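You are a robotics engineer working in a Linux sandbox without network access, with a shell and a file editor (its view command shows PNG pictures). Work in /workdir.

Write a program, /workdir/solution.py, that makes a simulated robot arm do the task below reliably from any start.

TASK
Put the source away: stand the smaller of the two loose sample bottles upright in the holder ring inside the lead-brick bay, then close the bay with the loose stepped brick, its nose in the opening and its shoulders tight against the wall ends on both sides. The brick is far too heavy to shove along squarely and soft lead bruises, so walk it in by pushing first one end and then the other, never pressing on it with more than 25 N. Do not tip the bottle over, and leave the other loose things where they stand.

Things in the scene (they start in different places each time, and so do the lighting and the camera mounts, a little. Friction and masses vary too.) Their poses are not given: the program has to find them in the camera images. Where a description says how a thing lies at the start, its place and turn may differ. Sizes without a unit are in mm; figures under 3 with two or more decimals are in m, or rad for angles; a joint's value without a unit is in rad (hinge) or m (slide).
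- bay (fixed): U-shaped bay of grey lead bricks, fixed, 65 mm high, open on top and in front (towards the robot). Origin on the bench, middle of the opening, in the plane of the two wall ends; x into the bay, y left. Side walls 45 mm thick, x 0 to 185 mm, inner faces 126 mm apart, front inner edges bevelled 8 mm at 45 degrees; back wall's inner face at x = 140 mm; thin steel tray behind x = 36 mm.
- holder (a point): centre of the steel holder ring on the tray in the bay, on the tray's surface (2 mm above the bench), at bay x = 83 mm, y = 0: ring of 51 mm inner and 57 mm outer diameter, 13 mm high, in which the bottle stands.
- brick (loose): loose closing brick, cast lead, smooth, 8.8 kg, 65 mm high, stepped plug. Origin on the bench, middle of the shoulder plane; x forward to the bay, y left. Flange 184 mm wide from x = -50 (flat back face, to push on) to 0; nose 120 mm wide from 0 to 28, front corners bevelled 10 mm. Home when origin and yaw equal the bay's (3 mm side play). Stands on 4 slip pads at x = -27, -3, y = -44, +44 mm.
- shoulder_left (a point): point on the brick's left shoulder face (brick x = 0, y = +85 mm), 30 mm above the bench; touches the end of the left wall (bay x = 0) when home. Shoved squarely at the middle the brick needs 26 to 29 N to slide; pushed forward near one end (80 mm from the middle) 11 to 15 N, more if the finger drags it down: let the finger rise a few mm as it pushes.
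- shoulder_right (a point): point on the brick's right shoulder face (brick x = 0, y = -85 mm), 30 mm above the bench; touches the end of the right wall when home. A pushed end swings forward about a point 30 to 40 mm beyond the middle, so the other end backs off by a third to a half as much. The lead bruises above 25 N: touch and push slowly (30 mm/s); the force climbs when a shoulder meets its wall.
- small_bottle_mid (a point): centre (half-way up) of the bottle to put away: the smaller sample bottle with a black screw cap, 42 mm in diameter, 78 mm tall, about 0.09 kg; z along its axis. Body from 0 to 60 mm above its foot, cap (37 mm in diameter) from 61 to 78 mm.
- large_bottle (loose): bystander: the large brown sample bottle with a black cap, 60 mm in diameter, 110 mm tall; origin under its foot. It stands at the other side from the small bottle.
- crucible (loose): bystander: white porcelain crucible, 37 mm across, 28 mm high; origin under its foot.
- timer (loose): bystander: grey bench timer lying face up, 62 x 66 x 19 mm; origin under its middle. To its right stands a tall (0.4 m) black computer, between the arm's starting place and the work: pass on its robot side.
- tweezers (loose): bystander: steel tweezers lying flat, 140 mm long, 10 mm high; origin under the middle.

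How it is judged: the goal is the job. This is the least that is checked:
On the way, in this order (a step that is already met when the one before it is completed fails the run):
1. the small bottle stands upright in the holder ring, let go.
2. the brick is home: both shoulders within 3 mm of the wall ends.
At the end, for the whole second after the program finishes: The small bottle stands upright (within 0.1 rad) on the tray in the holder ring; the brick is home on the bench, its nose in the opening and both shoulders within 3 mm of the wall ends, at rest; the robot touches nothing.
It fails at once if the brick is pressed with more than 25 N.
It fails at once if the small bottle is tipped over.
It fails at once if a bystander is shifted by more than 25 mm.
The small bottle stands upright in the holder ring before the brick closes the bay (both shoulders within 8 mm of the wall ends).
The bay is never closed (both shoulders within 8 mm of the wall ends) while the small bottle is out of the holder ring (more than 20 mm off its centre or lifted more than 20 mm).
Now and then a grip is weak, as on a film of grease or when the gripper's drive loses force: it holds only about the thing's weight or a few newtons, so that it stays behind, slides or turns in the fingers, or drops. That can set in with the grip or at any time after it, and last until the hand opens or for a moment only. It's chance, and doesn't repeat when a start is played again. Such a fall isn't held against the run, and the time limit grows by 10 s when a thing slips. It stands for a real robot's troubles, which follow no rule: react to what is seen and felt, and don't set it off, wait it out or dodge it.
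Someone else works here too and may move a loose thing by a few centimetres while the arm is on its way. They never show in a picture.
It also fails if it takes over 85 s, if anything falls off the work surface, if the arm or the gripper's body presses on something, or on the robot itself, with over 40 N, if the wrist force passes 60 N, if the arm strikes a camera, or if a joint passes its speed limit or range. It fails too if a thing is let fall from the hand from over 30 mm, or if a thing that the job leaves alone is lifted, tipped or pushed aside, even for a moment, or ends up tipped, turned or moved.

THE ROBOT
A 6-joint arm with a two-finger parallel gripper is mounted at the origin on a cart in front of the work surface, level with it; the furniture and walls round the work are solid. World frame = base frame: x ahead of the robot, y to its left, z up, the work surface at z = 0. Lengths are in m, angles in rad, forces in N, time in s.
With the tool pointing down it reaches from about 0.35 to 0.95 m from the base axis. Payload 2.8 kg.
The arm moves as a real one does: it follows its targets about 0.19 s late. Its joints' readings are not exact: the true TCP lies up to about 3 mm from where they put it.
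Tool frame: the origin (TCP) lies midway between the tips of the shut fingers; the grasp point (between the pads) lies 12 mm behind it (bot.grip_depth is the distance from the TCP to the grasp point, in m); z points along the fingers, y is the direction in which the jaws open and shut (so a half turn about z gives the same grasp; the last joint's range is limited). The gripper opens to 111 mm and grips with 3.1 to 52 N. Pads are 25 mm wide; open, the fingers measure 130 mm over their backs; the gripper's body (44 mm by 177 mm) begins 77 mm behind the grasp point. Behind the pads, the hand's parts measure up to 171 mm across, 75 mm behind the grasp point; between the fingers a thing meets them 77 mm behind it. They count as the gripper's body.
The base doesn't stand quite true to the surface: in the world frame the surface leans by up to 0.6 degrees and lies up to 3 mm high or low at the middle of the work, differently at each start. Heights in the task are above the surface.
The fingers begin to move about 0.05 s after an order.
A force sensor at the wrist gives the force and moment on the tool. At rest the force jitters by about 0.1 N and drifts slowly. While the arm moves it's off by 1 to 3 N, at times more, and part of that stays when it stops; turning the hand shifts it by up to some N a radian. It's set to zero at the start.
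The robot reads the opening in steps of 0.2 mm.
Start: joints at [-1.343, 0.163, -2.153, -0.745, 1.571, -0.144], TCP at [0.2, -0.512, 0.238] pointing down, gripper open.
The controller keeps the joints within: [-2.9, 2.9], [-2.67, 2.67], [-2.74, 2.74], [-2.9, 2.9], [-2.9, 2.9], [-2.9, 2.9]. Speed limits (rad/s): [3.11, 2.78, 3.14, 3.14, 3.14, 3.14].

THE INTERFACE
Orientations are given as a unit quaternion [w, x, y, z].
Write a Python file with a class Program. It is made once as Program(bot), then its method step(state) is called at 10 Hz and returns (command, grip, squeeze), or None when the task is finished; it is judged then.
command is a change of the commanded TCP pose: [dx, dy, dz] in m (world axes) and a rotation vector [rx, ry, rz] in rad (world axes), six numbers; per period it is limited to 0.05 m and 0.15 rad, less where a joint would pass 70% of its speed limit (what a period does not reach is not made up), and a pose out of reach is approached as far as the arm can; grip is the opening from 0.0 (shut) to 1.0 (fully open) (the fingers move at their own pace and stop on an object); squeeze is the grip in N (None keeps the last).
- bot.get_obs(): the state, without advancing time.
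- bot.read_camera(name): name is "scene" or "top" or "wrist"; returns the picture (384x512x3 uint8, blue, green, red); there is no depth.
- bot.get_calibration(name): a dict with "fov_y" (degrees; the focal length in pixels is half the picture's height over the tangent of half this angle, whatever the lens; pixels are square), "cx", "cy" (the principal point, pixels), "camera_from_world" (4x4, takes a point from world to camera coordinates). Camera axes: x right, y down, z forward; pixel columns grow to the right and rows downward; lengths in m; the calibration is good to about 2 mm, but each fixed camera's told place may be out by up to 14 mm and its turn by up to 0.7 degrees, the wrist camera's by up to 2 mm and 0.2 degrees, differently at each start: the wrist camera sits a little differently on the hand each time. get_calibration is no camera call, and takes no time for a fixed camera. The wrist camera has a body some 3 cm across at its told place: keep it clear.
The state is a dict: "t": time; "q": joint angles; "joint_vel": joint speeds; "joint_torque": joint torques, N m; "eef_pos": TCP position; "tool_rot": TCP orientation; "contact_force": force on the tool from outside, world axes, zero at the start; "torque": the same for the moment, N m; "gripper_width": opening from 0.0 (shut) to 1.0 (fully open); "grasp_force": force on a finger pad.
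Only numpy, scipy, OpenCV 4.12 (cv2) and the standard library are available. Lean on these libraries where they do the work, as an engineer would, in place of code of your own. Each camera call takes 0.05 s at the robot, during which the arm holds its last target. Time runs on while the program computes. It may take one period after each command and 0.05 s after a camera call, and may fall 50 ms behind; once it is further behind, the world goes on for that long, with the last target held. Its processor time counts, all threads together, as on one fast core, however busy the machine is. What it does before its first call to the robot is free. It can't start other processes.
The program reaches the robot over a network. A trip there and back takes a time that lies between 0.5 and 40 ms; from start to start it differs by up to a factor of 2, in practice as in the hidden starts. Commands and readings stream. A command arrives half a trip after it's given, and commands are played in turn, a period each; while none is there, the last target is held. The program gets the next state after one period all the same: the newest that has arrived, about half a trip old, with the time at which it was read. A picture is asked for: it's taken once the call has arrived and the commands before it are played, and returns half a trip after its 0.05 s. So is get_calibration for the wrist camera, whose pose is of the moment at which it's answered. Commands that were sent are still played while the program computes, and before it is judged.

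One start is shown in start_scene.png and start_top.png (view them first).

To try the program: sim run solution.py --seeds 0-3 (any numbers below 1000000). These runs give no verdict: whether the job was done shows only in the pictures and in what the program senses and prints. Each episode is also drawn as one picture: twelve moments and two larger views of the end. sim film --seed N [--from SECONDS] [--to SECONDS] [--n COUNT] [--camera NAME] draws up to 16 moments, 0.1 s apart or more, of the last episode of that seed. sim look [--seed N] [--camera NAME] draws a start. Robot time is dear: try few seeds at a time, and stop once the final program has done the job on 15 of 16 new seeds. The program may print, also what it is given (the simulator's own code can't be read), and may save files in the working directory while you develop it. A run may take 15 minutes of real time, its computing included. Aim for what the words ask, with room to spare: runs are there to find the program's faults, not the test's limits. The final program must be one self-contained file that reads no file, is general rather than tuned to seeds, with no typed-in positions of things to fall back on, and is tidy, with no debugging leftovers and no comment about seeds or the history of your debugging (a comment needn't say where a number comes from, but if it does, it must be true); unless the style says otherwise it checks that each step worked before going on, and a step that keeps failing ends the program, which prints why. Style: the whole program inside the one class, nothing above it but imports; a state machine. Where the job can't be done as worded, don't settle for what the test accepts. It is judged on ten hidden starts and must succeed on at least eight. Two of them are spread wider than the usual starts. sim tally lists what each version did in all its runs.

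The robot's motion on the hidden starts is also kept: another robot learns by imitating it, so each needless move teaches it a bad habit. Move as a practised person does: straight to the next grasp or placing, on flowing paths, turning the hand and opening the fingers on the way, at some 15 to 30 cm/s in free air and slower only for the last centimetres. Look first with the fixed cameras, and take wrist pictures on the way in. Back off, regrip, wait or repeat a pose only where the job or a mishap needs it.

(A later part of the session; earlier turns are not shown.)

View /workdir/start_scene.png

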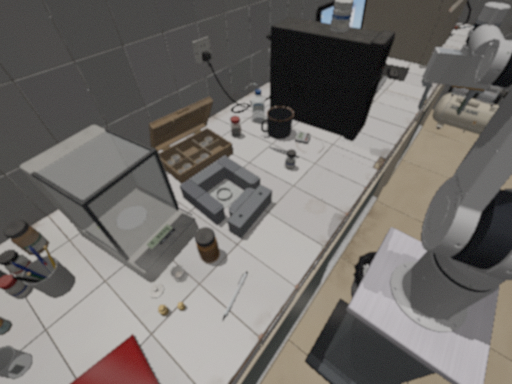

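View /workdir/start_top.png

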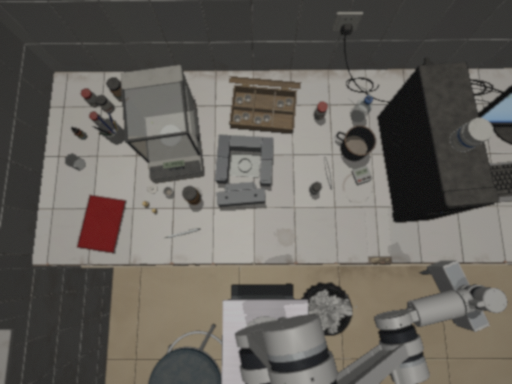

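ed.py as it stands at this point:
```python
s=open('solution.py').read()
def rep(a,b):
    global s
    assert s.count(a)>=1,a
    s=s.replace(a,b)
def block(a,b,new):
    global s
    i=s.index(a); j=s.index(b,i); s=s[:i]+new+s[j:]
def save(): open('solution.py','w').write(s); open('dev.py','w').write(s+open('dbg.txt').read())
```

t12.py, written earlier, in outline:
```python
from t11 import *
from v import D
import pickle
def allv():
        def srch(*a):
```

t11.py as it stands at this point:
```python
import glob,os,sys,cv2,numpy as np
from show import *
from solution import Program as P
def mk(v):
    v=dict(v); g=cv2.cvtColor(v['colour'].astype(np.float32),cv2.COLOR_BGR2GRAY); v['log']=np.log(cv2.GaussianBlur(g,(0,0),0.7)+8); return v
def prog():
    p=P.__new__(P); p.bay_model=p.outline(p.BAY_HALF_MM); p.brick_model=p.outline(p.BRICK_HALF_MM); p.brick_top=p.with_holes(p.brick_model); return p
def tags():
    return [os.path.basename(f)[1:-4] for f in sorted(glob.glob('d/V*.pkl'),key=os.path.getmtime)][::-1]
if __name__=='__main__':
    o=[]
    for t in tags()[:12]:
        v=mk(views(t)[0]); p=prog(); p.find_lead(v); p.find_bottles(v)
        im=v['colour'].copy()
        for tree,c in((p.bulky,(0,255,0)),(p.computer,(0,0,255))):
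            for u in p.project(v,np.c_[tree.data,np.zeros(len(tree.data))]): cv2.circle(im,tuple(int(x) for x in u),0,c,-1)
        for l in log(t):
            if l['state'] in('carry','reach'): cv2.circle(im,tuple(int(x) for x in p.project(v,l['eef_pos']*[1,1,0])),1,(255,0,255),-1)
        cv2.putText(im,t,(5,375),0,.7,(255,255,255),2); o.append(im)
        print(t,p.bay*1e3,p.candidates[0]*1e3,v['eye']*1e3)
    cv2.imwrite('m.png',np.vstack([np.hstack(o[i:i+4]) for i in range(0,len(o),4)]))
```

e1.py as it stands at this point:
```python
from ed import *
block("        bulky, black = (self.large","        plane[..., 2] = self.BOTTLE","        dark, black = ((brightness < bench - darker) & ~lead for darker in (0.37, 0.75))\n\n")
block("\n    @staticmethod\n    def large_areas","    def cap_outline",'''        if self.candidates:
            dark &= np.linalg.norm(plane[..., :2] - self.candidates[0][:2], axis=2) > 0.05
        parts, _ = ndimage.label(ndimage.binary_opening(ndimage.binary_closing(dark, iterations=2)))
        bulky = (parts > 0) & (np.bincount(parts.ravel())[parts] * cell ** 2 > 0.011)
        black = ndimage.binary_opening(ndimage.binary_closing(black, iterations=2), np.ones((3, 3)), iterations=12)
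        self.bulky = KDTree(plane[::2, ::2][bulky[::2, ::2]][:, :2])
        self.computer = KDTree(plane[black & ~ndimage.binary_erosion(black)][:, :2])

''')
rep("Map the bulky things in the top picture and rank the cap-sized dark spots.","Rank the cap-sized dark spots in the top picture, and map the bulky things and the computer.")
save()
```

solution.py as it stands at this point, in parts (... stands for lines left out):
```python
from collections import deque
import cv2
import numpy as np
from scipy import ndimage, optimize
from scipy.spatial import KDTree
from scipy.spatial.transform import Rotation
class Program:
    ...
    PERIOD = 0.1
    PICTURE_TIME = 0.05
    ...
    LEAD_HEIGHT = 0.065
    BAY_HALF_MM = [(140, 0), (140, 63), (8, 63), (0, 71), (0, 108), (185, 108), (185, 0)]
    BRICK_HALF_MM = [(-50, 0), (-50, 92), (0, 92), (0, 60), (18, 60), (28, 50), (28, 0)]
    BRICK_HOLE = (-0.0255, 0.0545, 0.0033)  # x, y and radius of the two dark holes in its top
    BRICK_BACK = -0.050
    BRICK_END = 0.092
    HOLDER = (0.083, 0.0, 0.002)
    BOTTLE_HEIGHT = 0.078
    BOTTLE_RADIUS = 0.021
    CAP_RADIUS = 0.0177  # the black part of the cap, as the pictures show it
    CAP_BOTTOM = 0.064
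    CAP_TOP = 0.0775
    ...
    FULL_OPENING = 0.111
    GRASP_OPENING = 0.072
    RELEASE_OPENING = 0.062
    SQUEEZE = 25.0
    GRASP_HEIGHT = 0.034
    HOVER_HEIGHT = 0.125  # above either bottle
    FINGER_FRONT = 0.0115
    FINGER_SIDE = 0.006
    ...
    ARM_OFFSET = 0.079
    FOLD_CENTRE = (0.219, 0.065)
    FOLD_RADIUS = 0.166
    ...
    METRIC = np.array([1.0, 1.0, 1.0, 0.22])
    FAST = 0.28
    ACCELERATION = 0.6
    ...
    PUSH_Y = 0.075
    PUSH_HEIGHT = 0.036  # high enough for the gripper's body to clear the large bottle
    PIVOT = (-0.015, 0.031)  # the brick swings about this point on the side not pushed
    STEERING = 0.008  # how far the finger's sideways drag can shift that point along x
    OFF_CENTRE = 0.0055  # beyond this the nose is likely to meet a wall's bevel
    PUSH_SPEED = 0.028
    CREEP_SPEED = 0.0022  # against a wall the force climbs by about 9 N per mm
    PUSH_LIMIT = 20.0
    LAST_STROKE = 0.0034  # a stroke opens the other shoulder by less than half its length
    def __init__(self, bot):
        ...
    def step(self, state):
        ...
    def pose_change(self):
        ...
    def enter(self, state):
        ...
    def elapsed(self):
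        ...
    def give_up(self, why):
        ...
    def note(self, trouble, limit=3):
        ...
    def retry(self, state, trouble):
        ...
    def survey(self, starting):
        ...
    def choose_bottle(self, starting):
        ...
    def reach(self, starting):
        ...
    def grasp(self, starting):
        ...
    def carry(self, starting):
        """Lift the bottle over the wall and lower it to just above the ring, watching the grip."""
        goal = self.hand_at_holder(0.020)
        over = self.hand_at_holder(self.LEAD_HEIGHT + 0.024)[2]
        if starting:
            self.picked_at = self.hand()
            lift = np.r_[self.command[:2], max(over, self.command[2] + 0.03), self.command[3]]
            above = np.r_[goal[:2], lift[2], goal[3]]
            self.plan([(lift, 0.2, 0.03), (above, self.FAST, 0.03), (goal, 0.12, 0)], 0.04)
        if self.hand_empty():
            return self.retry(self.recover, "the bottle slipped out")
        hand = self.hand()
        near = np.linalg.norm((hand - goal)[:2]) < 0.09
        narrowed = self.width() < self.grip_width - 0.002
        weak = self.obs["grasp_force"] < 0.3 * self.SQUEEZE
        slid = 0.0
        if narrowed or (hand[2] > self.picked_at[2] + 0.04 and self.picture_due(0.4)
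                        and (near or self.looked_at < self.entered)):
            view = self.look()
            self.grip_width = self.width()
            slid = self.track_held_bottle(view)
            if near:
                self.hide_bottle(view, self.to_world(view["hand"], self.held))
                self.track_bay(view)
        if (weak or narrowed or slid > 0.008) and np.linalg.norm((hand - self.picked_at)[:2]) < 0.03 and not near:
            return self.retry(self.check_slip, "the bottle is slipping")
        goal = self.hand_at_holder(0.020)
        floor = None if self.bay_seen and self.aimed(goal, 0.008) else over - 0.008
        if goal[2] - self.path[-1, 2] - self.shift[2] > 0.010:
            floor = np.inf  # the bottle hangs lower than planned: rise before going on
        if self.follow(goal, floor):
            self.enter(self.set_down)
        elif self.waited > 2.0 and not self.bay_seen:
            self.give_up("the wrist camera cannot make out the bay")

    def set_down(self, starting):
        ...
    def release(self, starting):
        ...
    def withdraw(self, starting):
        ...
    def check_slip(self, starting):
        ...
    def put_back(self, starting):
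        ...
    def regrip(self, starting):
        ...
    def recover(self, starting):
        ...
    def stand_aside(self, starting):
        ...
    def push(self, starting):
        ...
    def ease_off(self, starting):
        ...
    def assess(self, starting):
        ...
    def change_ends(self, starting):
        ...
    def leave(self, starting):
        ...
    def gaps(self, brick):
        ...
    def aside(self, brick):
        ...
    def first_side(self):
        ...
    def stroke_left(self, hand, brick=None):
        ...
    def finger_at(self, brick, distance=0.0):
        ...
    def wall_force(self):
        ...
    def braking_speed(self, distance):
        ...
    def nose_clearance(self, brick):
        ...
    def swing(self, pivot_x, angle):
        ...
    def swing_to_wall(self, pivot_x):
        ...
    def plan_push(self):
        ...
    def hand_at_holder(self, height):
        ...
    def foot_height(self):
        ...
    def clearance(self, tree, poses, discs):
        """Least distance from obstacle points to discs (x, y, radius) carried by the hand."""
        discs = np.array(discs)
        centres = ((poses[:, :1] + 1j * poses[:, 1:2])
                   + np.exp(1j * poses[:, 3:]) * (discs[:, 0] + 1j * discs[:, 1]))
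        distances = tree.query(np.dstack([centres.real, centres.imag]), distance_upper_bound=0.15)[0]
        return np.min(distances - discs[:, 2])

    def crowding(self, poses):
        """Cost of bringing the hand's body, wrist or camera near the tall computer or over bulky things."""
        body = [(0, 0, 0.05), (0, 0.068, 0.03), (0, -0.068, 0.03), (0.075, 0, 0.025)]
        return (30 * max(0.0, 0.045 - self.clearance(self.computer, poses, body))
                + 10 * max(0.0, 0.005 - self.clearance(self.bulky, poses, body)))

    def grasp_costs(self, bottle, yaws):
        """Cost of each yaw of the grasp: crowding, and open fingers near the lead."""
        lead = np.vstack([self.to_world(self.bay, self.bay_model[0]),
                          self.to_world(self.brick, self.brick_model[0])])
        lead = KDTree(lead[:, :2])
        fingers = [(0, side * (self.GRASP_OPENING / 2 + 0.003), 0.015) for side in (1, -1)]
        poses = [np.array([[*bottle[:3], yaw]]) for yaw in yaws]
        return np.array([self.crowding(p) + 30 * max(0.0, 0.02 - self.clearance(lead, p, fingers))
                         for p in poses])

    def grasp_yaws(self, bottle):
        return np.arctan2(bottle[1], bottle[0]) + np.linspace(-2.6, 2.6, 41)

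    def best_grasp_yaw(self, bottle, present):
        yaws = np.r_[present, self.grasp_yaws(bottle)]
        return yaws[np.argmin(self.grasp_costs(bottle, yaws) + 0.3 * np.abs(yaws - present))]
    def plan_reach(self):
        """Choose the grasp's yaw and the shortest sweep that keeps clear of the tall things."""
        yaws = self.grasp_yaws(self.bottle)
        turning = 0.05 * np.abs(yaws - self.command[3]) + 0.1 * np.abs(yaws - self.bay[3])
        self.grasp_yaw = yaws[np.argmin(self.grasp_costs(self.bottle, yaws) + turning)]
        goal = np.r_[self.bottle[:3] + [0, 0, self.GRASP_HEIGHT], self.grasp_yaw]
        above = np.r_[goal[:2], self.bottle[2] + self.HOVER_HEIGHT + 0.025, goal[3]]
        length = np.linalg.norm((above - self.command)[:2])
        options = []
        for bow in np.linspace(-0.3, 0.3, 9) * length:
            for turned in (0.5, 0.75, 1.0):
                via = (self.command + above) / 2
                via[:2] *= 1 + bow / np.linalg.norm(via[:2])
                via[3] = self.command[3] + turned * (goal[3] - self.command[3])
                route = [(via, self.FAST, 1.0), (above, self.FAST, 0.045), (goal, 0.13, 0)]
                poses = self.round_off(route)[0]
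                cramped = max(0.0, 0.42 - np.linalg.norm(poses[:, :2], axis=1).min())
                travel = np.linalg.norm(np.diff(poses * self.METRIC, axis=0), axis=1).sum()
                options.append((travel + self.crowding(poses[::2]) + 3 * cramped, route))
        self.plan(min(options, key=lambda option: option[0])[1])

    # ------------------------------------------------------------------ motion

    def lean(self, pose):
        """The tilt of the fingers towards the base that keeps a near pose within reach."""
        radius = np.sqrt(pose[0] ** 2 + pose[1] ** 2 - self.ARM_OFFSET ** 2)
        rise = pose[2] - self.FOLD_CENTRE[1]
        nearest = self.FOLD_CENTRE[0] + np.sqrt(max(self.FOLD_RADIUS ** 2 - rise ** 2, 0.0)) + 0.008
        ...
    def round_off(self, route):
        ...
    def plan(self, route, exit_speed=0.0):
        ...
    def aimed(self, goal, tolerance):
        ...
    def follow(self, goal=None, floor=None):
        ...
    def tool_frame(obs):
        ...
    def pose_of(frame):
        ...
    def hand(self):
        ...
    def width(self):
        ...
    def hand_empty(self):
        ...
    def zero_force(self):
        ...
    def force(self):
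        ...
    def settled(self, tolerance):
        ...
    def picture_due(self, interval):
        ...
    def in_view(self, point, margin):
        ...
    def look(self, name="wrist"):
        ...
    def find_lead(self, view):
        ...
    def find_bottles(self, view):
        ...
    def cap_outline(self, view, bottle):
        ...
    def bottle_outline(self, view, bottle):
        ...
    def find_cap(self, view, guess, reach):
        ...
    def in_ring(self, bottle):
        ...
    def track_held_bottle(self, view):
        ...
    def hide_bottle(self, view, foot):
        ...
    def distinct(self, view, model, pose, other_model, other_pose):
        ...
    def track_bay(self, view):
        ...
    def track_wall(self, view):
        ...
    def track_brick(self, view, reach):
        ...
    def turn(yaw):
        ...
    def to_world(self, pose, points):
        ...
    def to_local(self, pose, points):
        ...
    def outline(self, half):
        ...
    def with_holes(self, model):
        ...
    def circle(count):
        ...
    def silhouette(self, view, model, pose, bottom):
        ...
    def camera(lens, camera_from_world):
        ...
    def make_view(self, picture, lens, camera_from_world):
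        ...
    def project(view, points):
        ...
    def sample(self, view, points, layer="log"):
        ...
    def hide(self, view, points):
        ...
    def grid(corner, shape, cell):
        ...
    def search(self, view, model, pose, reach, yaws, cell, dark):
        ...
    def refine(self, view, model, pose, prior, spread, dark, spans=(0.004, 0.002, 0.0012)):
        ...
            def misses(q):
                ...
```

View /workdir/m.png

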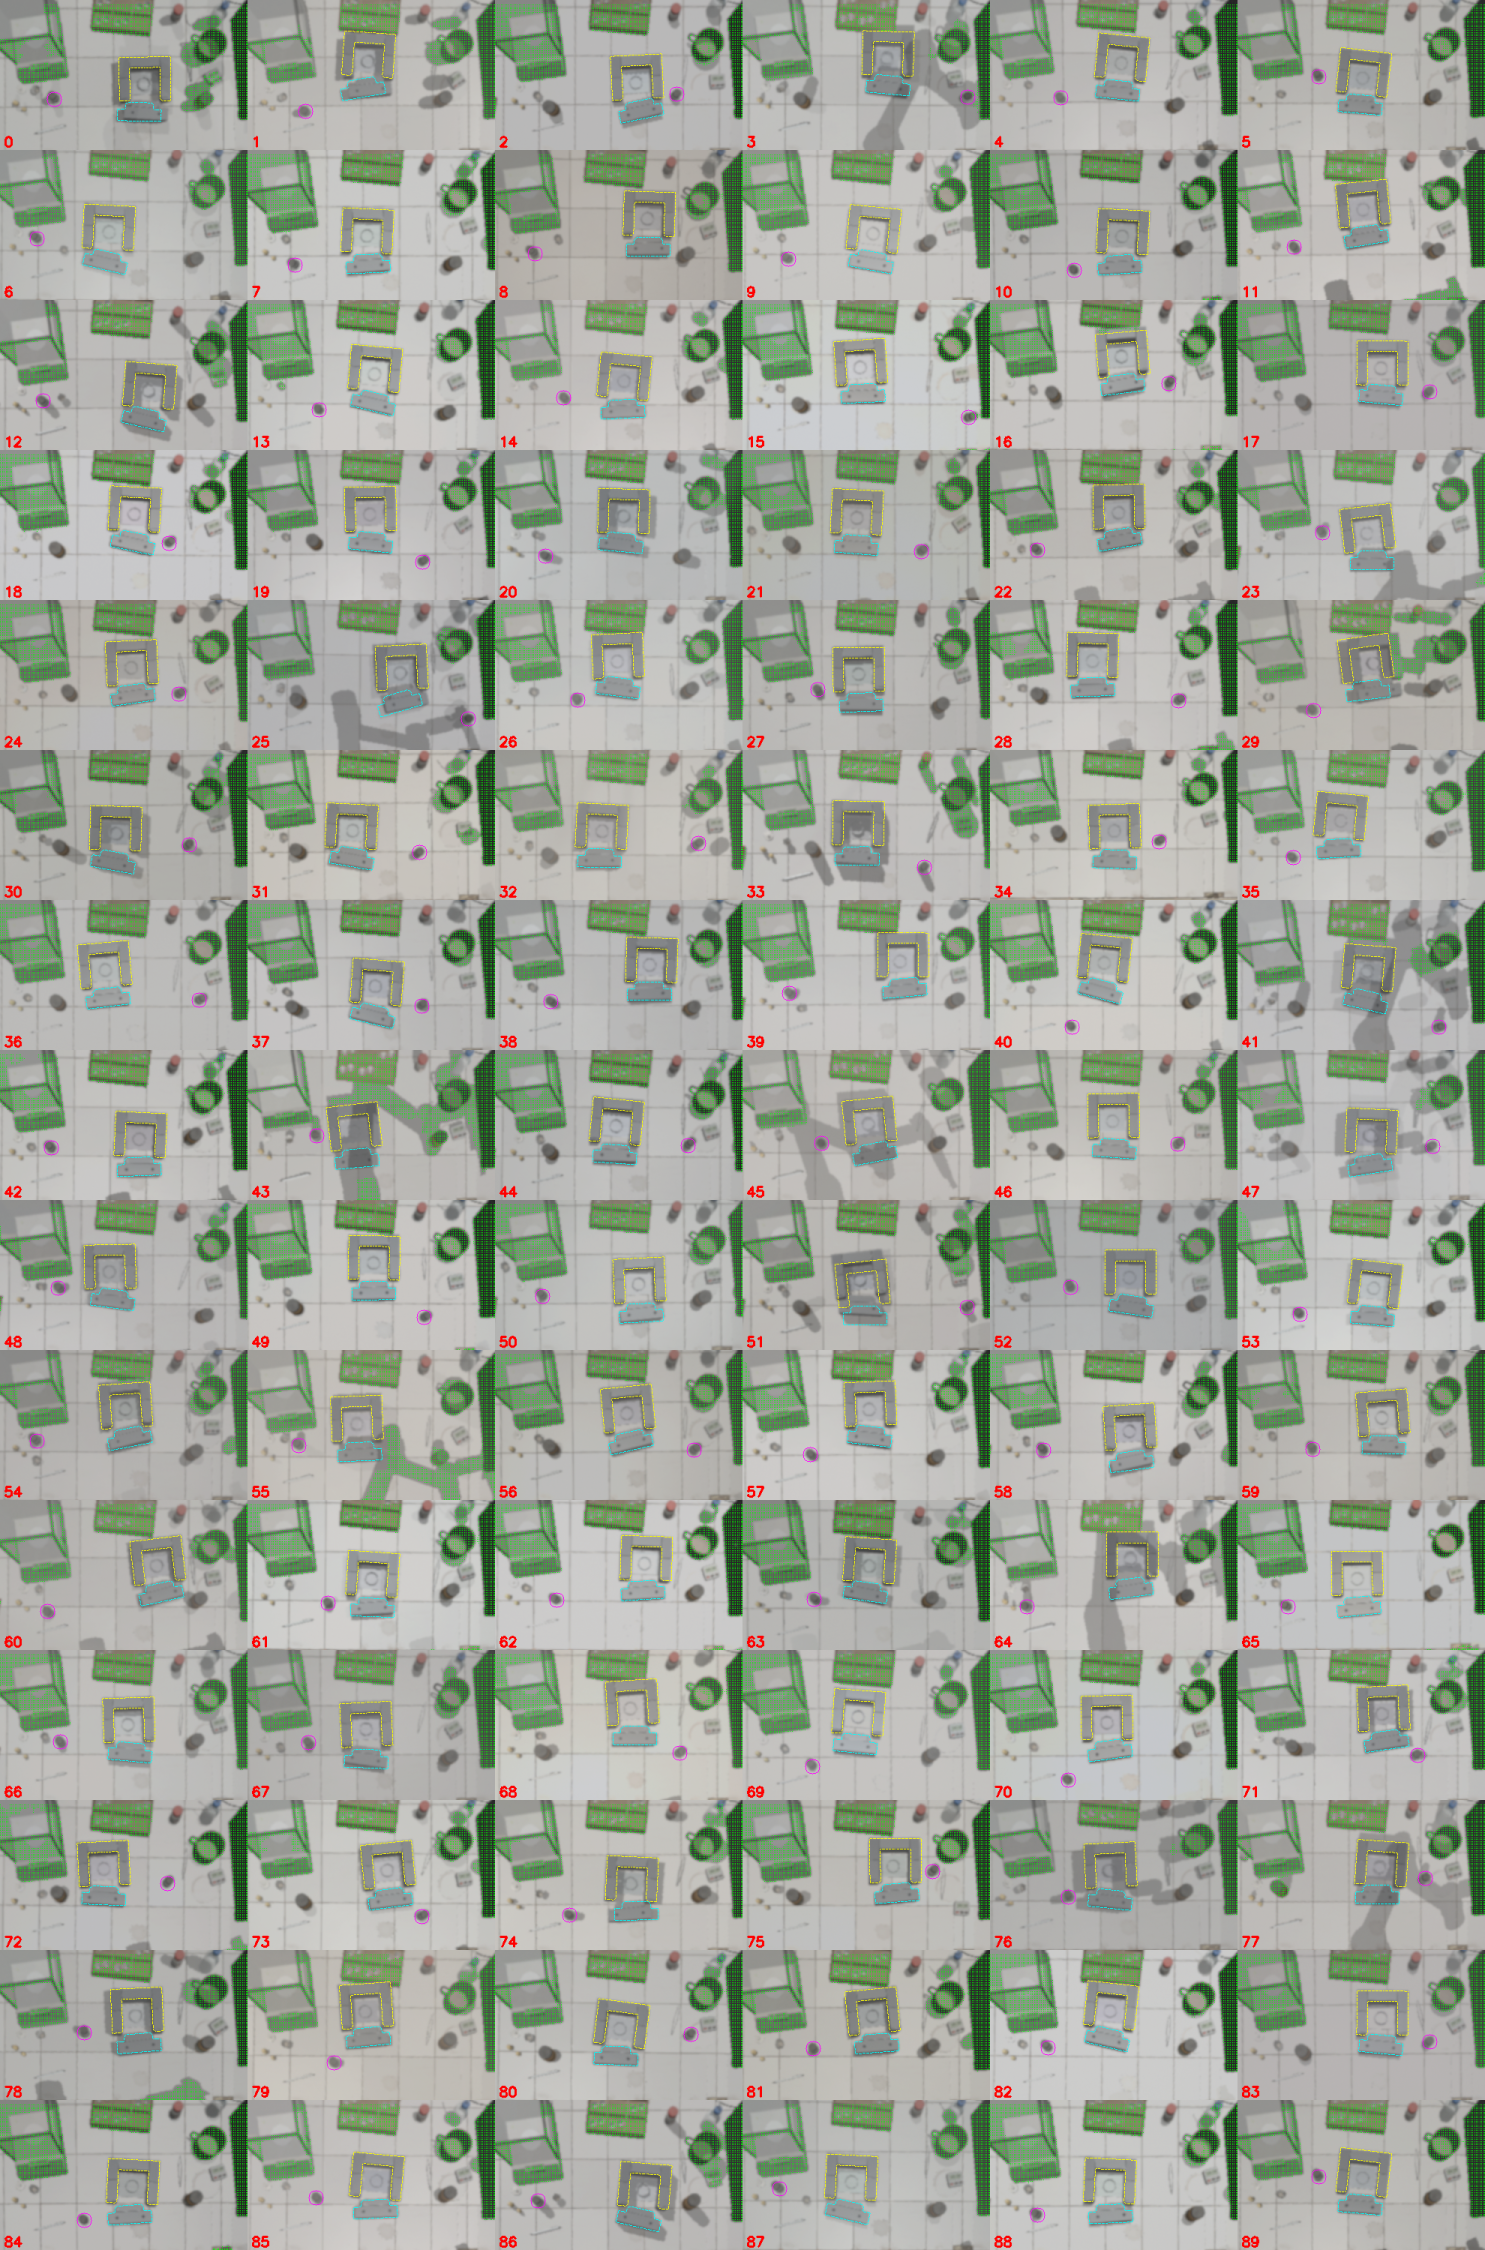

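```bash
cd /workdir && cat > e1.py <<'E'
from ed import *
rep('''        """Least distance from obstacle points to discs (x, y, radius) carried by the hand."""''',
'''        """For each pose, the least distance from obstacle points to discs (x, y, radius) carried by the hand."""''')
rep("return np.min(distances - discs[:, 2])","return np.min(distances - discs[:, 2], axis=1)")
block("        return (30 * max(0.0, 0.045","    def grasp_costs",'''        return (30 * np.maximum(0.0, 0.045 - self.clearance(self.computer, poses, body))
                + 10 * np.maximum(0.0, 0.01 - self.clearance(self.bulky, poses, body)))

''')
rep('''"""Cost of bringing the hand's body, wrist or camera near the tall computer or over bulky things."""''',
'''"""Each pose's cost for bringing the hand's body or camera near the computer or over bulky things."""''')
block("        poses = [np.array([[*bottle","    def grasp_yaws",'''        poses = np.array([[*bottle[:3], yaw] for yaw in yaws])
        return self.crowding(poses) + 30 * np.maximum(0.0, 0.02 - self.clearance(lead, poses, fingers))

''')
rep("Choose the grasp's yaw and the shortest sweep that keeps clear of the tall things.","Choose the grasp's yaw and plan the way there.")
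block("        length = np.linalg.norm((above - self.command)[:2])","    # ------------------------------------------------------------------ motion",'''        self.plan(self.sweep([], (above, self.FAST, 0.045), (goal, 0.13, 0)))

    def sweep(self, lift, across, descent):
        """The shortest route of these legs that keeps clear of the tall things, by bowing the middle one."""
        start, end = lift[-1][0] if lift else self.command, across[0]
        options = []
        for bow in np.linspace(-0.4, 0.4, 11) * np.linalg.norm((end - start)[:2]):
            for turned in (0.25, 0.5, 0.75, 1.0):
                via = (start + end) / 2
                via[:2] *= 1 + bow / np.linalg.norm(via[:2])
                via[3] = start[3] + turned * (end[3] - start[3])
                route = lift + [(via, self.FAST, 1.0), across, descent]
                poses = self.round_off(route)[0][::2]
                steps = np.linalg.norm(np.diff(poses * self.METRIC, axis=0), axis=1)
                crowding = self.crowding(poses[1:])
                cramped = max(0.0, 0.42 - np.linalg.norm(poses[:, :2], axis=1).min())
                options.append((steps @ (1 + 10 * crowding) + crowding.max() + 3 * cramped, route))
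        return min(options, key=lambda option: option[0])[1]

''')
rep("self.plan([(lift, 0.2, 0.03), (above, self.FAST, 0.03), (goal, 0.12, 0)], 0.04)",
    "self.plan(self.sweep([(lift, 0.2, 0.03)], (above, self.FAST, 0.03), (goal, 0.12, 0)), 0.04)")
save()
E
python3 e1.py; cat > t14.py <<'E'
from t12 import *
import time
o=[]
body = [(0, 0, 0.05), (0, 0.068, 0.03), (0, -0.068, 0.03), (0.075, 0, 0.025)]
for k,v in enumerate(allv()[:84]):
    p=prog(); p.find_lead(v); p.find_bottles(v)
    p.command=np.array([.2,-.512,.238,-1.2]);p.bottle=p.candidates[0];t=time.process_time();p.plan_reach(); t=time.process_time()-t; R=p.path
    p.command=R[-1].copy(); p.held=np.array([0,0,-.034]); goal=p.hand_at_holder(.02); lift=np.r_[p.command[:2],.125,p.command[3]]
    t2=time.process_time();p.plan(p.sweep([(lift,.2,.03)],(np.r_[goal[:2],.125,goal[3]],.28,.03),(goal,.12,0))); C=p.path;t2=time.process_time()-t2
    print(k,'yaw %.2f'%p.grasp_yaw,'comp %.0f %.0f'%tuple(1e3*p.clearance(p.computer,X,body).min() for X in(R,C)),'bulk %.0f %.0f'%tuple(1e3*p.clearance(p.bulky,X,body).min() for X in(R,C)),'%.3f %.3f'%(t,t2))
    plane=p.grid([0.2,-0.55,0.0],(200,330),0.0033)
    im=np.ascontiguousarray(p.sample(v,plane,'colour')[::-1,::-1]); im=(255*(im/255.)**.7).astype('u1')
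    px=lambda P:np.c_[329-(P[:,1]+.55)/.0033,199-(P[:,0]-.2)/.0033].astype(np.int32)
    cv2.polylines(im,[px(R)],0,(255,0,0)); cv2.polylines(im,[px(C)],0,(0,0,255),2)
    for q in C[18::12]: cv2.polylines(im,[px(p.to_world(q,[[-.022,.088,0],[.022,.088,0],[.022,.015,0],[.095,0,0],[.022,-.015,0],[.022,-.088,0],[-.022,-.088,0]]))],1,(0,160,0))
    cv2.putText(im,str(k),(5,195),0,.6,(0,0,255),2); o.append(im)
cv2.imwrite('m.png',cv2.resize(np.vstack([np.hstack(o[i:i+6]) for i in range(0,84,6)]),None,fx=.8,fy=.8,interpolation=cv2.INTER_AREA))
E
python3 t14.py | paste - - 
```

View /workdir/m.png

```text
0 yaw -0.40 comp 123 inf bulk 14 11 0.043 0.055	1 yaw -0.12 comp 102 inf bulk 61 27 0.020 0.025
2 yaw -1.21 comp 65 inf bulk 63 99 0.023 0.026	3 yaw 1.39 comp 27 27 bulk 1 1 0.021 0.028
4 yaw -0.12 comp 115 inf bulk 53 40 0.021 0.029	5 yaw -0.89 comp 120 inf bulk 11 11 0.022 0.030
6 yaw -0.60 comp inf inf bulk -2 -2 0.022 0.027	7 yaw -0.04 comp 112 inf bulk 68 42 0.022 0.026
8 yaw -0.04 comp 83 inf bulk 14 12 0.022 0.030	9 yaw -0.19 comp 103 inf bulk 51 41 0.021 0.027
10 yaw -0.03 comp 39 inf bulk -46 inf 0.019 0.024	11 yaw 0.10 comp inf inf bulk -6 9 0.035 0.059
12 yaw -0.59 comp 90 inf bulk 13 12 0.026 0.026	13 yaw -0.09 comp 89 inf bulk 81 81 0.021 0.027
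14 yaw -0.11 comp 108 inf bulk 33 33 0.021 0.026	15 yaw 1.30 comp 38 38 bulk -49 0 0.022 0.032
16 yaw 0.01 comp 50 inf bulk -47 43 0.021 0.026	17 yaw -0.10 comp 46 inf bulk 40 56 0.023 0.026
18 yaw -1.52 comp 70 inf bulk 67 37 0.032 0.033	19 yaw -0.05 comp 94 inf bulk 88 50 0.041 0.032
20 yaw -0.09 comp 105 inf bulk 49 25 0.021 0.028	21 yaw -0.05 comp 83 inf bulk 78 67 0.043 0.048
22 yaw -0.49 comp 93 inf bulk 13 10 0.022 0.028	23 yaw 0.13 comp inf inf bulk 25 25 0.022 0.028
24 yaw -0.02 comp 58 inf bulk 53 54 0.024 0.028	25 yaw 1.32 comp 47 47 bulk 46 46 0.019 0.027
26 yaw 0.06 comp 100 inf bulk 67 33 0.021 0.028	27 yaw -0.57 comp 111 inf bulk 7 7 0.021 0.026
28 yaw -0.11 comp 42 118 bulk -46 47 0.021 0.029	29 yaw 0.14 comp 95 inf bulk 67 31 0.018 0.022
30 yaw -0.09 comp 63 inf bulk 57 79 0.022 0.026	31 yaw -0.13 comp 80 inf bulk 80 72 0.019 0.026
32 yaw -0.04 comp 58 74 bulk 48 48 0.021 0.027	33 yaw 0.01 comp 101 inf bulk 98 99 0.020 0.025
34 yaw 0.05 comp 88 inf bulk 88 inf 0.020 0.024	35 yaw -0.12 comp 86 inf bulk 45 14 0.021 0.025
36 yaw 0.09 comp 53 70 bulk 50 64 0.022 0.029	37 yaw -0.15 comp 83 inf bulk 77 inf 0.021 0.025
38 yaw -0.02 comp 93 inf bulk 24 15 0.022 0.030	39 yaw -0.64 comp inf inf bulk -1 -1 0.019 0.023
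40 yaw -0.11 comp 66 inf bulk 63 42 0.020 0.027	41 yaw -0.17 comp 50 87 bulk 47 45 0.021 0.026
42 yaw -0.39 comp 104 inf bulk 12 12 0.021 0.027	43 yaw -0.92 comp 99 inf bulk -27 -15 0.022 0.027
44 yaw -0.12 comp 43 inf bulk 40 54 0.022 0.028	45 yaw 0.07 comp 98 inf bulk 53 53 0.021 0.026
46 yaw -0.08 comp 39 inf bulk 39 67 0.020 0.029	47 yaw -0.13 comp 65 107 bulk 59 62 0.020 0.023
48 yaw -0.59 comp 120 inf bulk -11 -11 0.021 0.026	49 yaw -0.09 comp 63 inf bulk -49 41 0.020 0.025
50 yaw -0.50 comp inf inf bulk 13 12 0.021 0.026	51 yaw 1.35 comp 44 50 bulk 40 46 0.022 0.027
52 yaw -0.08 comp 98 inf bulk 31 31 0.021 0.026	53 yaw -0.14 comp 96 inf bulk 65 61 0.021 0.025
54 yaw -0.59 comp inf inf bulk 5 5 0.021 0.027	55 yaw -0.66 comp inf inf bulk -20 5 0.019 0.022
56 yaw 0.09 comp 55 102 bulk 51 53 0.022 0.027	57 yaw 0.05 comp 94 inf bulk 44 33 0.021 0.027
58 yaw -0.00 comp inf inf bulk 21 16 0.021 0.027	59 yaw 0.11 comp 113 inf bulk 47 47 0.021 0.028
60 yaw 0.08 comp 109 inf bulk 49 21 0.020 0.022	61 yaw -0.05 comp 72 inf bulk -49 80 0.021 0.025
62 yaw -0.06 comp 48 inf bulk -48 34 0.021 0.025	63 yaw -0.13 comp 101 inf bulk 25 25 0.021 0.027
64 yaw -0.01 comp 98 118 bulk 40 21 0.023 0.032	65 yaw 0.04 comp 73 inf bulk -49 30 0.022 0.027
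66 yaw -0.59 comp 118 inf bulk 8 8 0.027 0.034	67 yaw -0.34 comp 107 inf bulk 10 10 0.021 0.026
68 yaw 0.04 comp 66 inf bulk 61 33 0.023 0.026	69 yaw -0.05 comp 95 inf bulk 83 46 0.021 0.028
70 yaw -0.07 comp 70 inf bulk 66 76 0.020 0.024	71 yaw 0.07 comp 61 inf bulk 58 35 0.020 0.029
72 yaw 0.08 comp inf inf bulk -29 66 0.031 0.028	73 yaw 0.07 comp 89 inf bulk 85 72 0.021 0.026
74 yaw -0.10 comp 105 inf bulk 101 100 0.021 0.026	75 yaw -1.33 comp 57 114 bulk 17 11 0.023 0.029
76 yaw 0.08 comp 121 inf bulk 62 62 0.026 0.032	77 yaw -0.16 comp 50 inf bulk 33 33 0.026 0.034
78 yaw 0.01 comp 28 inf bulk 21 38 0.024 0.030	79 yaw 0.06 comp 93 inf bulk 87 33 0.026 0.032
80 yaw -0.23 comp 48 101 bulk 31 31 0.022 0.027	81 yaw 0.01 comp 92 inf bulk 31 31 0.021 0.029
82 yaw -0.56 comp 102 inf bulk 17 14 0.021 0.026	83 yaw -0.10 comp 46 inf bulk 40 56 0.023 0.026
```

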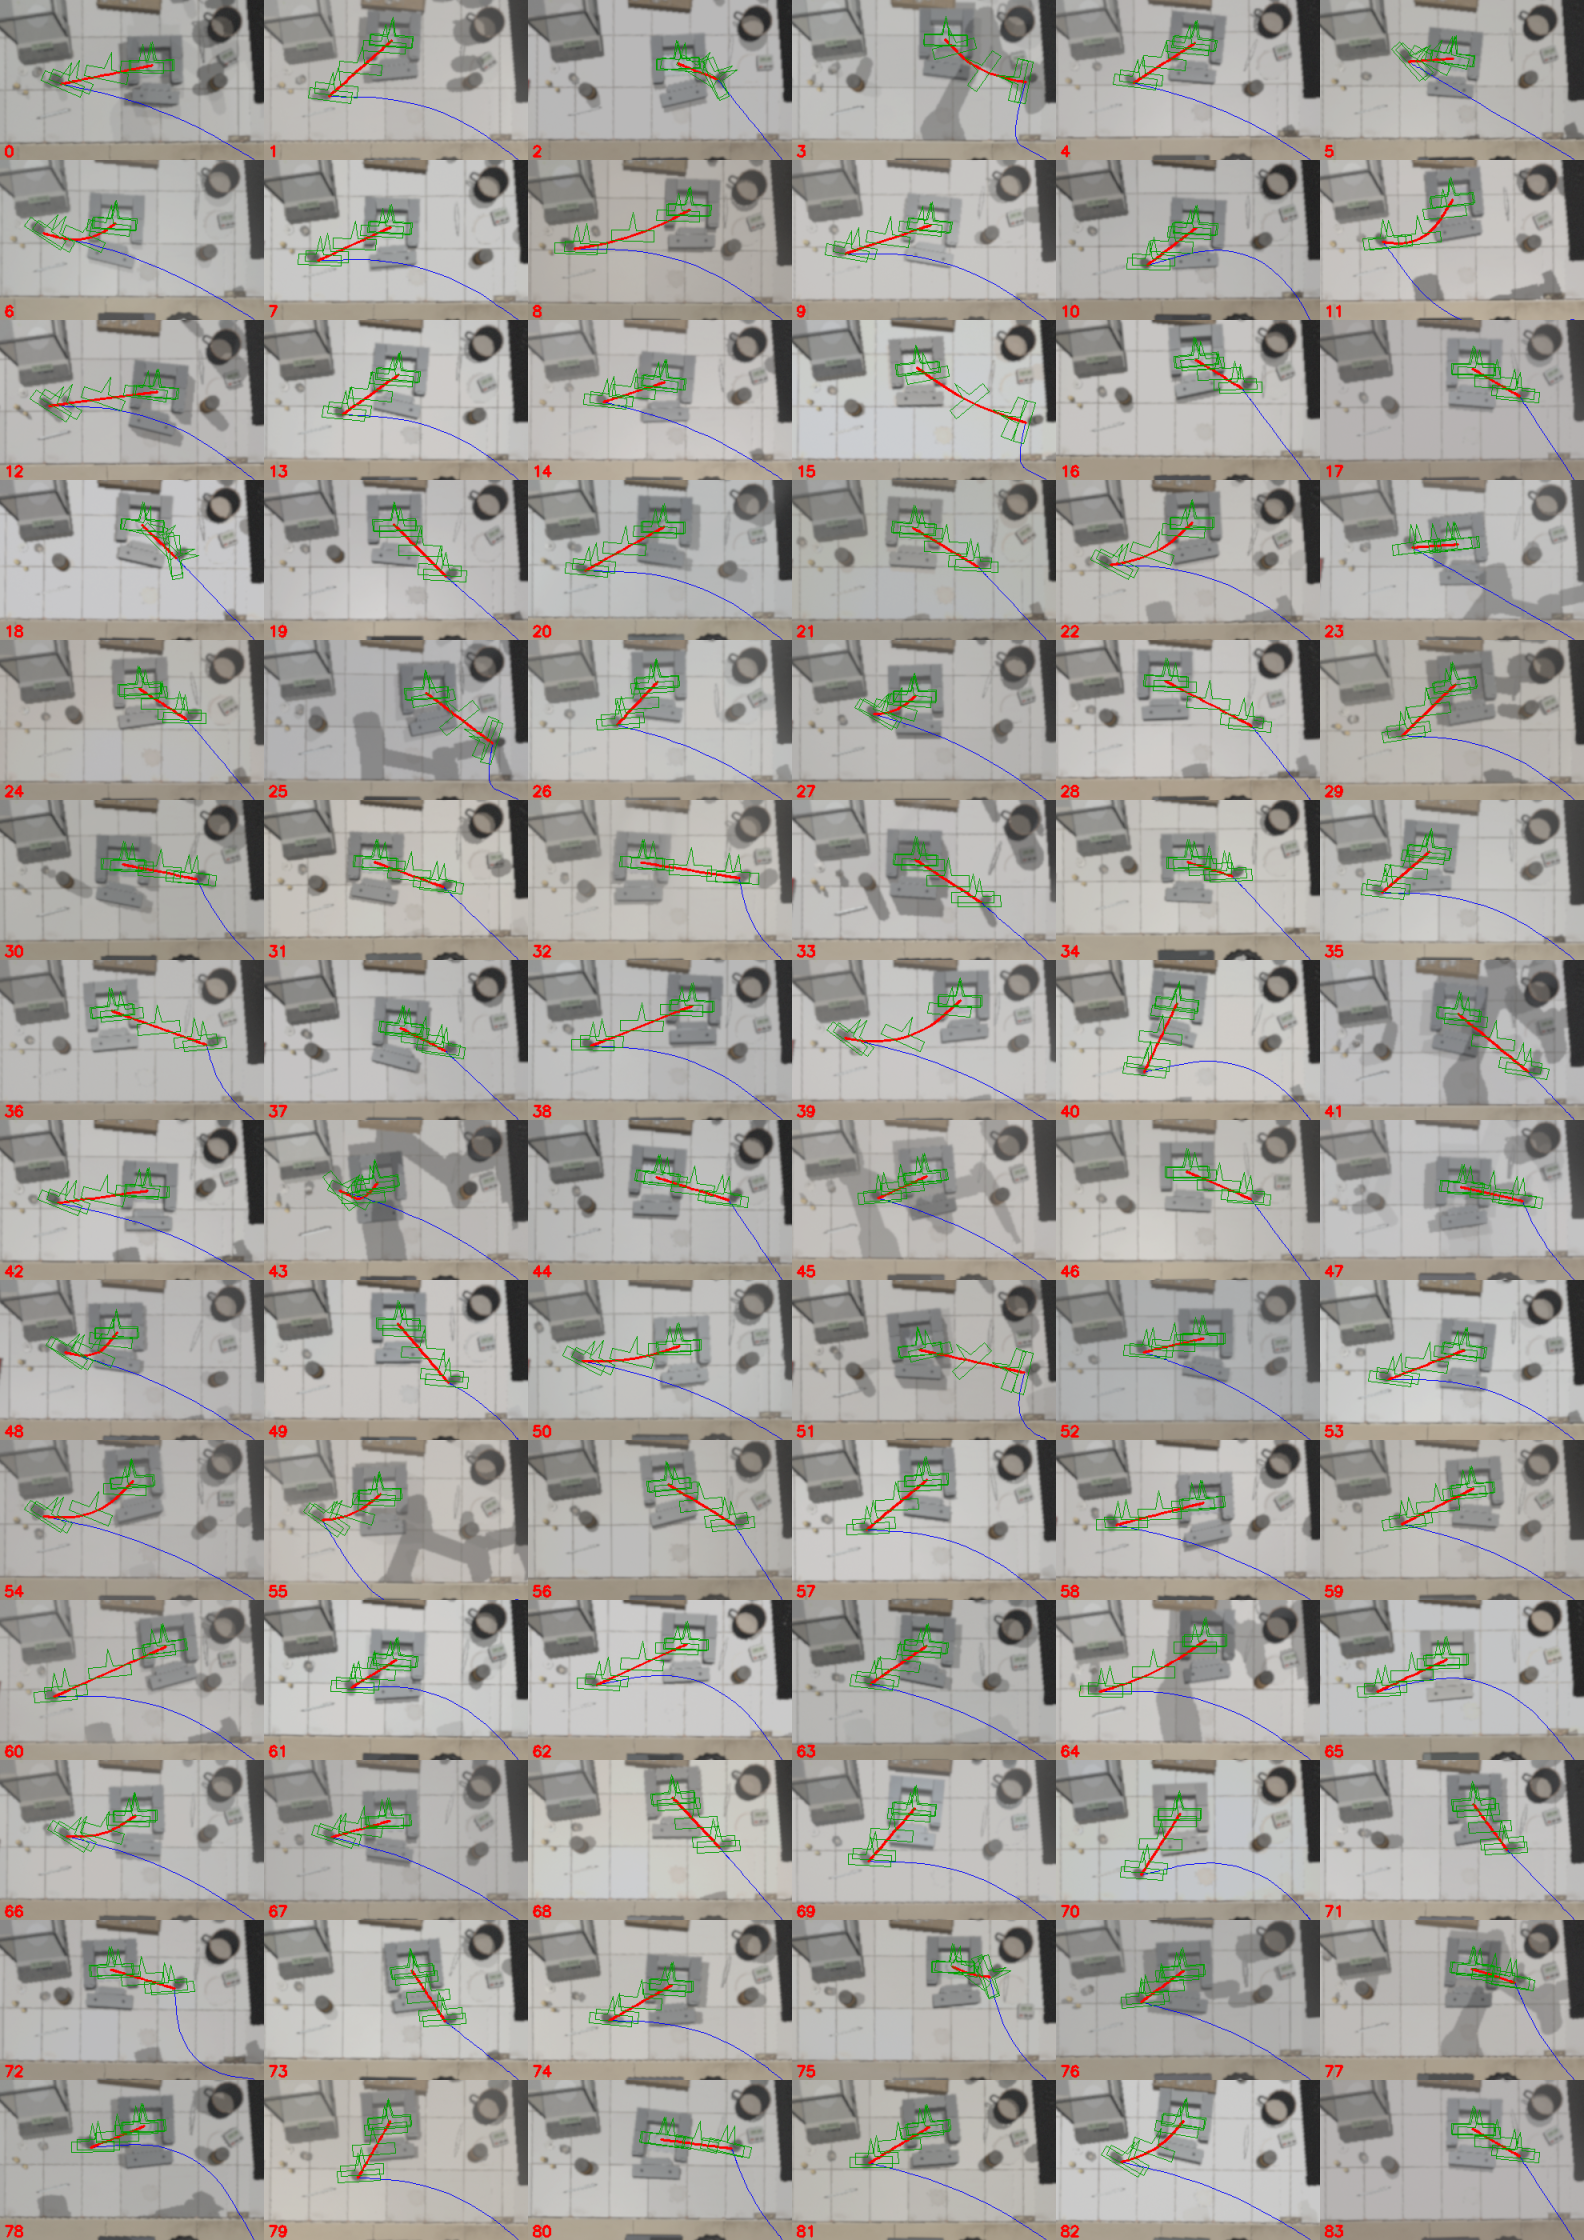

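```bash
cd /workdir && cat > e1.py <<'E'
from ed import *
rep('''        if self.candidates:
            dark &=''','''        dark &= x > self.BRICK_BACK  # nearer the robot lie only the bench's edge and the arm's shadow
        if self.candidates:
            dark &=''')
rep("crowding.max() + 3 * cramped","crowding.max() + 5 * cramped")
save()
E
python3 e1.py; python3 t14.py | paste - - | cut -c1-130
cat > t15.py <<'E'
from t11 import *
import sys
np.set_printoptions(precision=1,suppress=True,linewidth=200)
def run(t,verbose=False):
    V=views(t); L=log(t)
    if V[0]['name']!='top' or not any(l['state']=='leave' for l in L) and t!='6246': return
    truth=L[-1]['bay'].copy()
    if t=='6246': truth[0]=.5148
    p=prog(); p.find_lead(mk(V[0])); p.bay_seen=False; out=[]
    for v in V[1:]:
        if v['state'] not in('carry','withdraw'): continue
        if not any(len(m[0])>165 for m,_,_ in v['fits']) or (v['state']=='withdraw' and len(v['fits'][0][0][0])>100): continue
        info=[]; r0=p.refine
        def rf(*a):
            r=P.refine(p,*a); info.append((int(r[1]),round(float(r[2]),2))); return r
        p.refine=rf
        p.track_bay(mk(v))
        out.append('%s %s %s'%(v['state'][0],np.r_[p.to_local(truth,p.bay[:3]),p.bay[3]-truth[3]]*1e3,info[-1]))
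    print(t,*out,sep=' | ')
if __name__=='__main__':
    for t in tags():
        try: run(t)
        except FileNotFoundError: pass
E
python3 t15.py
```

```text
0 yaw -0.40 comp 119 inf bulk 14 11 0.020 0.027	1 yaw -0.12 comp 102 inf bulk 61 27 0.019 0.024
2 yaw -1.21 comp 65 inf bulk 92 99 0.021 0.027	3 yaw 1.39 comp 27 27 bulk 26 19 0.020 0.027
4 yaw -0.12 comp 115 inf bulk 53 40 0.020 0.026	5 yaw -0.89 comp 120 inf bulk 11 11 0.021 0.027
6 yaw -0.60 comp inf inf bulk -2 -2 0.021 0.025	7 yaw -0.04 comp 112 inf bulk 68 42 0.020 0.025
8 yaw -0.04 comp 83 inf bulk 14 12 0.020 0.026	9 yaw -0.19 comp 103 inf bulk 51 41 0.020 0.024
10 yaw -0.03 comp 83 inf bulk 80 inf 0.020 0.026	11 yaw 0.10 comp 113 inf bulk 9 9 0.019 0.025
12 yaw -0.59 comp 90 inf bulk 13 12 0.022 0.029	13 yaw -0.09 comp 89 inf bulk 81 81 0.020 0.028
14 yaw -0.11 comp 108 inf bulk 33 33 0.021 0.029	15 yaw 1.30 comp 38 38 bulk 66 65 0.019 0.027
16 yaw 0.01 comp 52 inf bulk 72 43 0.019 0.027	17 yaw -0.10 comp 46 inf bulk 66 56 0.021 0.028
18 yaw -1.52 comp 70 inf bulk 124 37 0.021 0.026	19 yaw -0.05 comp 94 inf bulk inf 50 0.034 0.055
20 yaw -0.09 comp 105 inf bulk 49 25 0.020 0.025	21 yaw -0.05 comp 83 inf bulk 117 67 0.021 0.025
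22 yaw -0.49 comp 93 inf bulk 13 10 0.020 0.027	23 yaw 0.13 comp inf inf bulk 25 25 0.020 0.024
24 yaw -0.02 comp 58 inf bulk 112 54 0.020 0.025	25 yaw 1.32 comp 47 47 bulk 49 49 0.020 0.024
26 yaw 0.06 comp 100 inf bulk 67 33 0.019 0.028	27 yaw -0.57 comp 111 inf bulk 7 7 0.020 0.027
28 yaw -0.11 comp 64 118 bulk 109 47 0.019 0.025	29 yaw 0.14 comp 95 inf bulk 67 31 0.018 0.024
30 yaw -0.09 comp 63 inf bulk 57 79 0.022 0.027	31 yaw -0.13 comp 80 inf bulk 80 72 0.021 0.024
32 yaw -0.04 comp 58 74 bulk 48 48 0.022 0.026	33 yaw 0.01 comp 101 inf bulk 117 99 0.018 0.027
34 yaw 0.05 comp 88 inf bulk 99 inf 0.020 0.025	35 yaw -0.12 comp 86 inf bulk 45 14 0.020 0.024
36 yaw 0.09 comp 53 70 bulk 75 64 0.020 0.028	37 yaw -0.15 comp 83 inf bulk 77 inf 0.019 0.025
38 yaw -0.02 comp 93 inf bulk 24 15 0.020 0.027	39 yaw -0.64 comp inf inf bulk -1 -1 0.018 0.024
40 yaw -0.11 comp 66 inf bulk 107 42 0.021 0.027	41 yaw -0.17 comp 50 87 bulk 82 45 0.020 0.026
42 yaw -0.39 comp 101 inf bulk 12 12 0.020 0.026	43 yaw -0.92 comp inf inf bulk -24 -15 0.021 0.024
44 yaw -0.12 comp 43 inf bulk 45 54 0.022 0.027	45 yaw 0.07 comp 98 inf bulk 53 53 0.021 0.026
46 yaw -0.08 comp 39 inf bulk 80 67 0.020 0.027	47 yaw -0.13 comp 65 107 bulk 59 62 0.021 0.024
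48 yaw -0.59 comp 120 inf bulk -11 -11 0.019 0.026	49 yaw -0.09 comp 80 inf bulk inf 41 0.018 0.025
50 yaw -0.50 comp inf inf bulk 13 12 0.021 0.027	51 yaw 1.35 comp 44 50 bulk 45 47 0.021 0.025
52 yaw -0.08 comp 98 inf bulk 31 31 0.020 0.024	53 yaw -0.14 comp 96 inf bulk 65 61 0.020 0.026
54 yaw -0.59 comp inf inf bulk 5 5 0.019 0.027	55 yaw -0.66 comp 111 inf bulk 5 5 0.018 0.024
56 yaw 0.09 comp 55 102 bulk 99 53 0.030 0.027	57 yaw 0.05 comp 94 inf bulk 44 33 0.019 0.026
58 yaw -0.00 comp 110 inf bulk 21 16 0.021 0.027	59 yaw 0.11 comp 113 inf bulk 47 47 0.021 0.028
60 yaw 0.08 comp 109 inf bulk 49 21 0.019 0.021	61 yaw -0.05 comp 120 inf bulk 80 80 0.020 0.025
62 yaw -0.06 comp 118 inf bulk 37 34 0.020 0.025	63 yaw -0.13 comp 101 inf bulk 25 25 0.020 0.026
64 yaw -0.01 comp 98 118 bulk 40 21 0.020 0.027	65 yaw 0.04 comp 119 inf bulk 56 30 0.021 0.026
66 yaw -0.59 comp 118 inf bulk 8 8 0.020 0.027	67 yaw -0.34 comp 107 inf bulk 10 10 0.020 0.024
68 yaw 0.04 comp 66 inf bulk inf 33 0.019 0.026	69 yaw -0.05 comp 95 inf bulk 83 46 0.019 0.025
70 yaw -0.07 comp 46 inf bulk 98 76 0.018 0.026	71 yaw 0.07 comp 61 inf bulk inf 35 0.022 0.030
72 yaw 0.08 comp 47 inf bulk 100 66 0.024 0.028	73 yaw 0.07 comp 89 inf bulk inf 72 0.021 0.029
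74 yaw -0.10 comp 105 inf bulk 101 100 0.021 0.027	75 yaw -1.33 comp 57 114 bulk 17 11 0.025 0.029
76 yaw 0.08 comp 121 inf bulk 62 62 0.023 0.031	77 yaw -0.16 comp 50 inf bulk 33 33 0.025 0.029
78 yaw 0.01 comp inf inf bulk 38 38 0.024 0.030	79 yaw 0.06 comp 93 inf bulk 101 33 0.025 0.030
80 yaw -0.23 comp 48 101 bulk 31 31 0.027 0.029	81 yaw 0.01 comp 92 inf bulk 31 31 0.025 0.028
82 yaw -0.56 comp 102 inf bulk 17 14 0.029 0.040	83 yaw -0.10 comp 46 inf bulk 66 56 0.021 0.026
6246 | c [  3.5   1.7   2.4 -10.4] (169, 0.91) | c [ 5.   1.  -1.  -5.6] (202, 0.78) | w [ 7.1  0.7 -0.2 -0. ] (183, 0.77)
3596 | c [-0.7 -4.7  1.9 -1.6] (144, 0.85) | c [-0.1 -3.2  1.2 -1.3] (211, 0.67) | c [ 0.6 -0.8 -1.7 -0.2] (191, 0.99) | w [ 0.6 -0.7 -0.6  0. ] (180, 0.99)
3046 | c [ 0.3 -0.2 -0.7  1.1] (128, 0.98) | c [-0.1 -0.1 -1.2  0.3] (212, 1.0) | c [-0.2  0.1 -0.1  0.4] (186, 0.99) | w [-0.3  0.2 -0.5 -0. ] (183, 0.99)
7384 | c [ 1.3 -3.4 -4.6  0.7] (142, 0.86) | c [ 1.2 -0.9 -2.9 -0.3] (210, 1.0) | c [ 0.4  0.4 -2.9 -0.1] (189, 1.0) | w [ 0.3  0.3 -0.3 -0. ] (182, 0.99)
3556 | c [  0.3   2.3  -0.5 -28. ] (101, 0.79) | c [ 0.9 -0.2 -2.3 -9.6] (202, 0.95) | w [ 0.6  0.4 -0.1 -0. ] (182, 0.99)
5070 | c [ 0.7  0.1  0.4 -1. ] (162, 0.98) | c [ 1.  -0.1 -1.4 -0.4] (198, 0.99) | w [ 0.5 -0.2 -0.7 -0. ] (180, 0.98)
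4226 | c [ 0.2  0.  -0.  -1.6] (180, 0.98) | c [ 0.7  0.  -1.1 -0.6] (207, 0.97) | w [ 0.7 -0.1 -0.7 -0. ] (182, 0.98)
3642 | c [ 1.8 -1.4 -4.5 -3.9] (177, 0.79) | c [ 0.8 -0.5 -4.6 -1.4] (203, 0.94) | w [-1.1 -0.  -0.3 -0. ] (187, 0.89)
3502 | c [ 0.  -0.5 -0.7  0.3] (146, 1.0) | c [ 0.2 -0.3 -1.   0. ] (205, 1.0) | w [ 0.2 -0.2 -0.6  0. ] (182, 0.99)
30 | c [ 1.4  0.2  1.2 -4.4] (166, 0.98) | c [ 1.1 -0.5  0.  -0.6] (205, 0.98) | w [ 0.3 -0.5 -0.2 -0. ] (181, 0.99)
1539 | c [-0.7  0.9  2.3  1.1] (179, 0.63) | c [-0.6  0.8  1.9  0.4] (215, 0.72) | c [-0.5  0.5 -0.9  0.1] (189, 0.85) | w [-0.2 -0.6 -0.2  0. ] (179, 0.95)
1803 | c [ 0.4  0.1 -0.1 -0.9] (140, 0.99) | c [ 0.9  0.1 -0.7 -1.2] (213, 1.0) | w [ 0.6 -0.2 -0.5  0. ] (182, 1.0)
7035 | c [ 0.4  0.2 -0.5  1.8] (192, 0.95) | c [ 0.9 -0.1 -1.7  0.8] (213, 1.0) | w [ 0.1  0.1 -0.4 -0. ] (179, 0.99)
3406 | c [ 1.3  0.  -1.4 -2.3] (131, 0.98) | c [ 1.1 -0.5 -1.4  0.2] (214, 0.98) | w [ 0.6 -0.3 -0.2 -0. ] (181, 0.99)
8881 | c [ 1.7 -0.  -1.4 -0.5] (162, 0.99) | c [ 1.4 -0.6 -2.  -0.6] (208, 1.0) | w [ 0.9 -0.6 -0.8 -0.2] (180, 0.99)
445 | c [ 0.5 -0.8 -0.2  1.1] (194, 0.97) | c [ 0.8 -0.6 -0.8  0.8] (204, 1.0) | w [ 0.7 -0.2 -0.8 -0. ] (183, 1.0)
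2900 | c [  2.6 -41.2   2.6  54.9] (195, 0.54) | c [ 10.7 -58.1  -1.5 209.3] (212, 0.99) | c [ 10.7 -58.1  -1.5 209.3] (164, 0.23) | c [ 10.7 -58.1  -1.5 209.3] (191, 0.12) | c [ 10.5 -57.9  -1.6 209.3] (192, 0.98) | c [ 10.5 -57.9  -1.6 209.3] (198, 0.11) | c [ 10.5 -57.9  -1.6 209.3] (111, 0.13) | c [ 10.5 -57.9  -1.6 209.3] (218, 0.2) | w [ 10.1 -58.3  -0.6 209.1] (182, 0.97) | c [ 10.1 -58.3  -0.6 209.1] (183, 0.17) | c [ 10.1 -58.3  -0.6 209.1] (154, 0.1) | c [ 10.1 -58.3  -0.6 209.1] (64, 0.0) | w [ 10.1 -58.3  -0.6 209.1] (188, 0.1) | w [ 10.1 -58.3  -0.6 209.1] (177, 0.14) | w [ 10.1 -58.3  -0.6 209.1] (64, 0.19)
```

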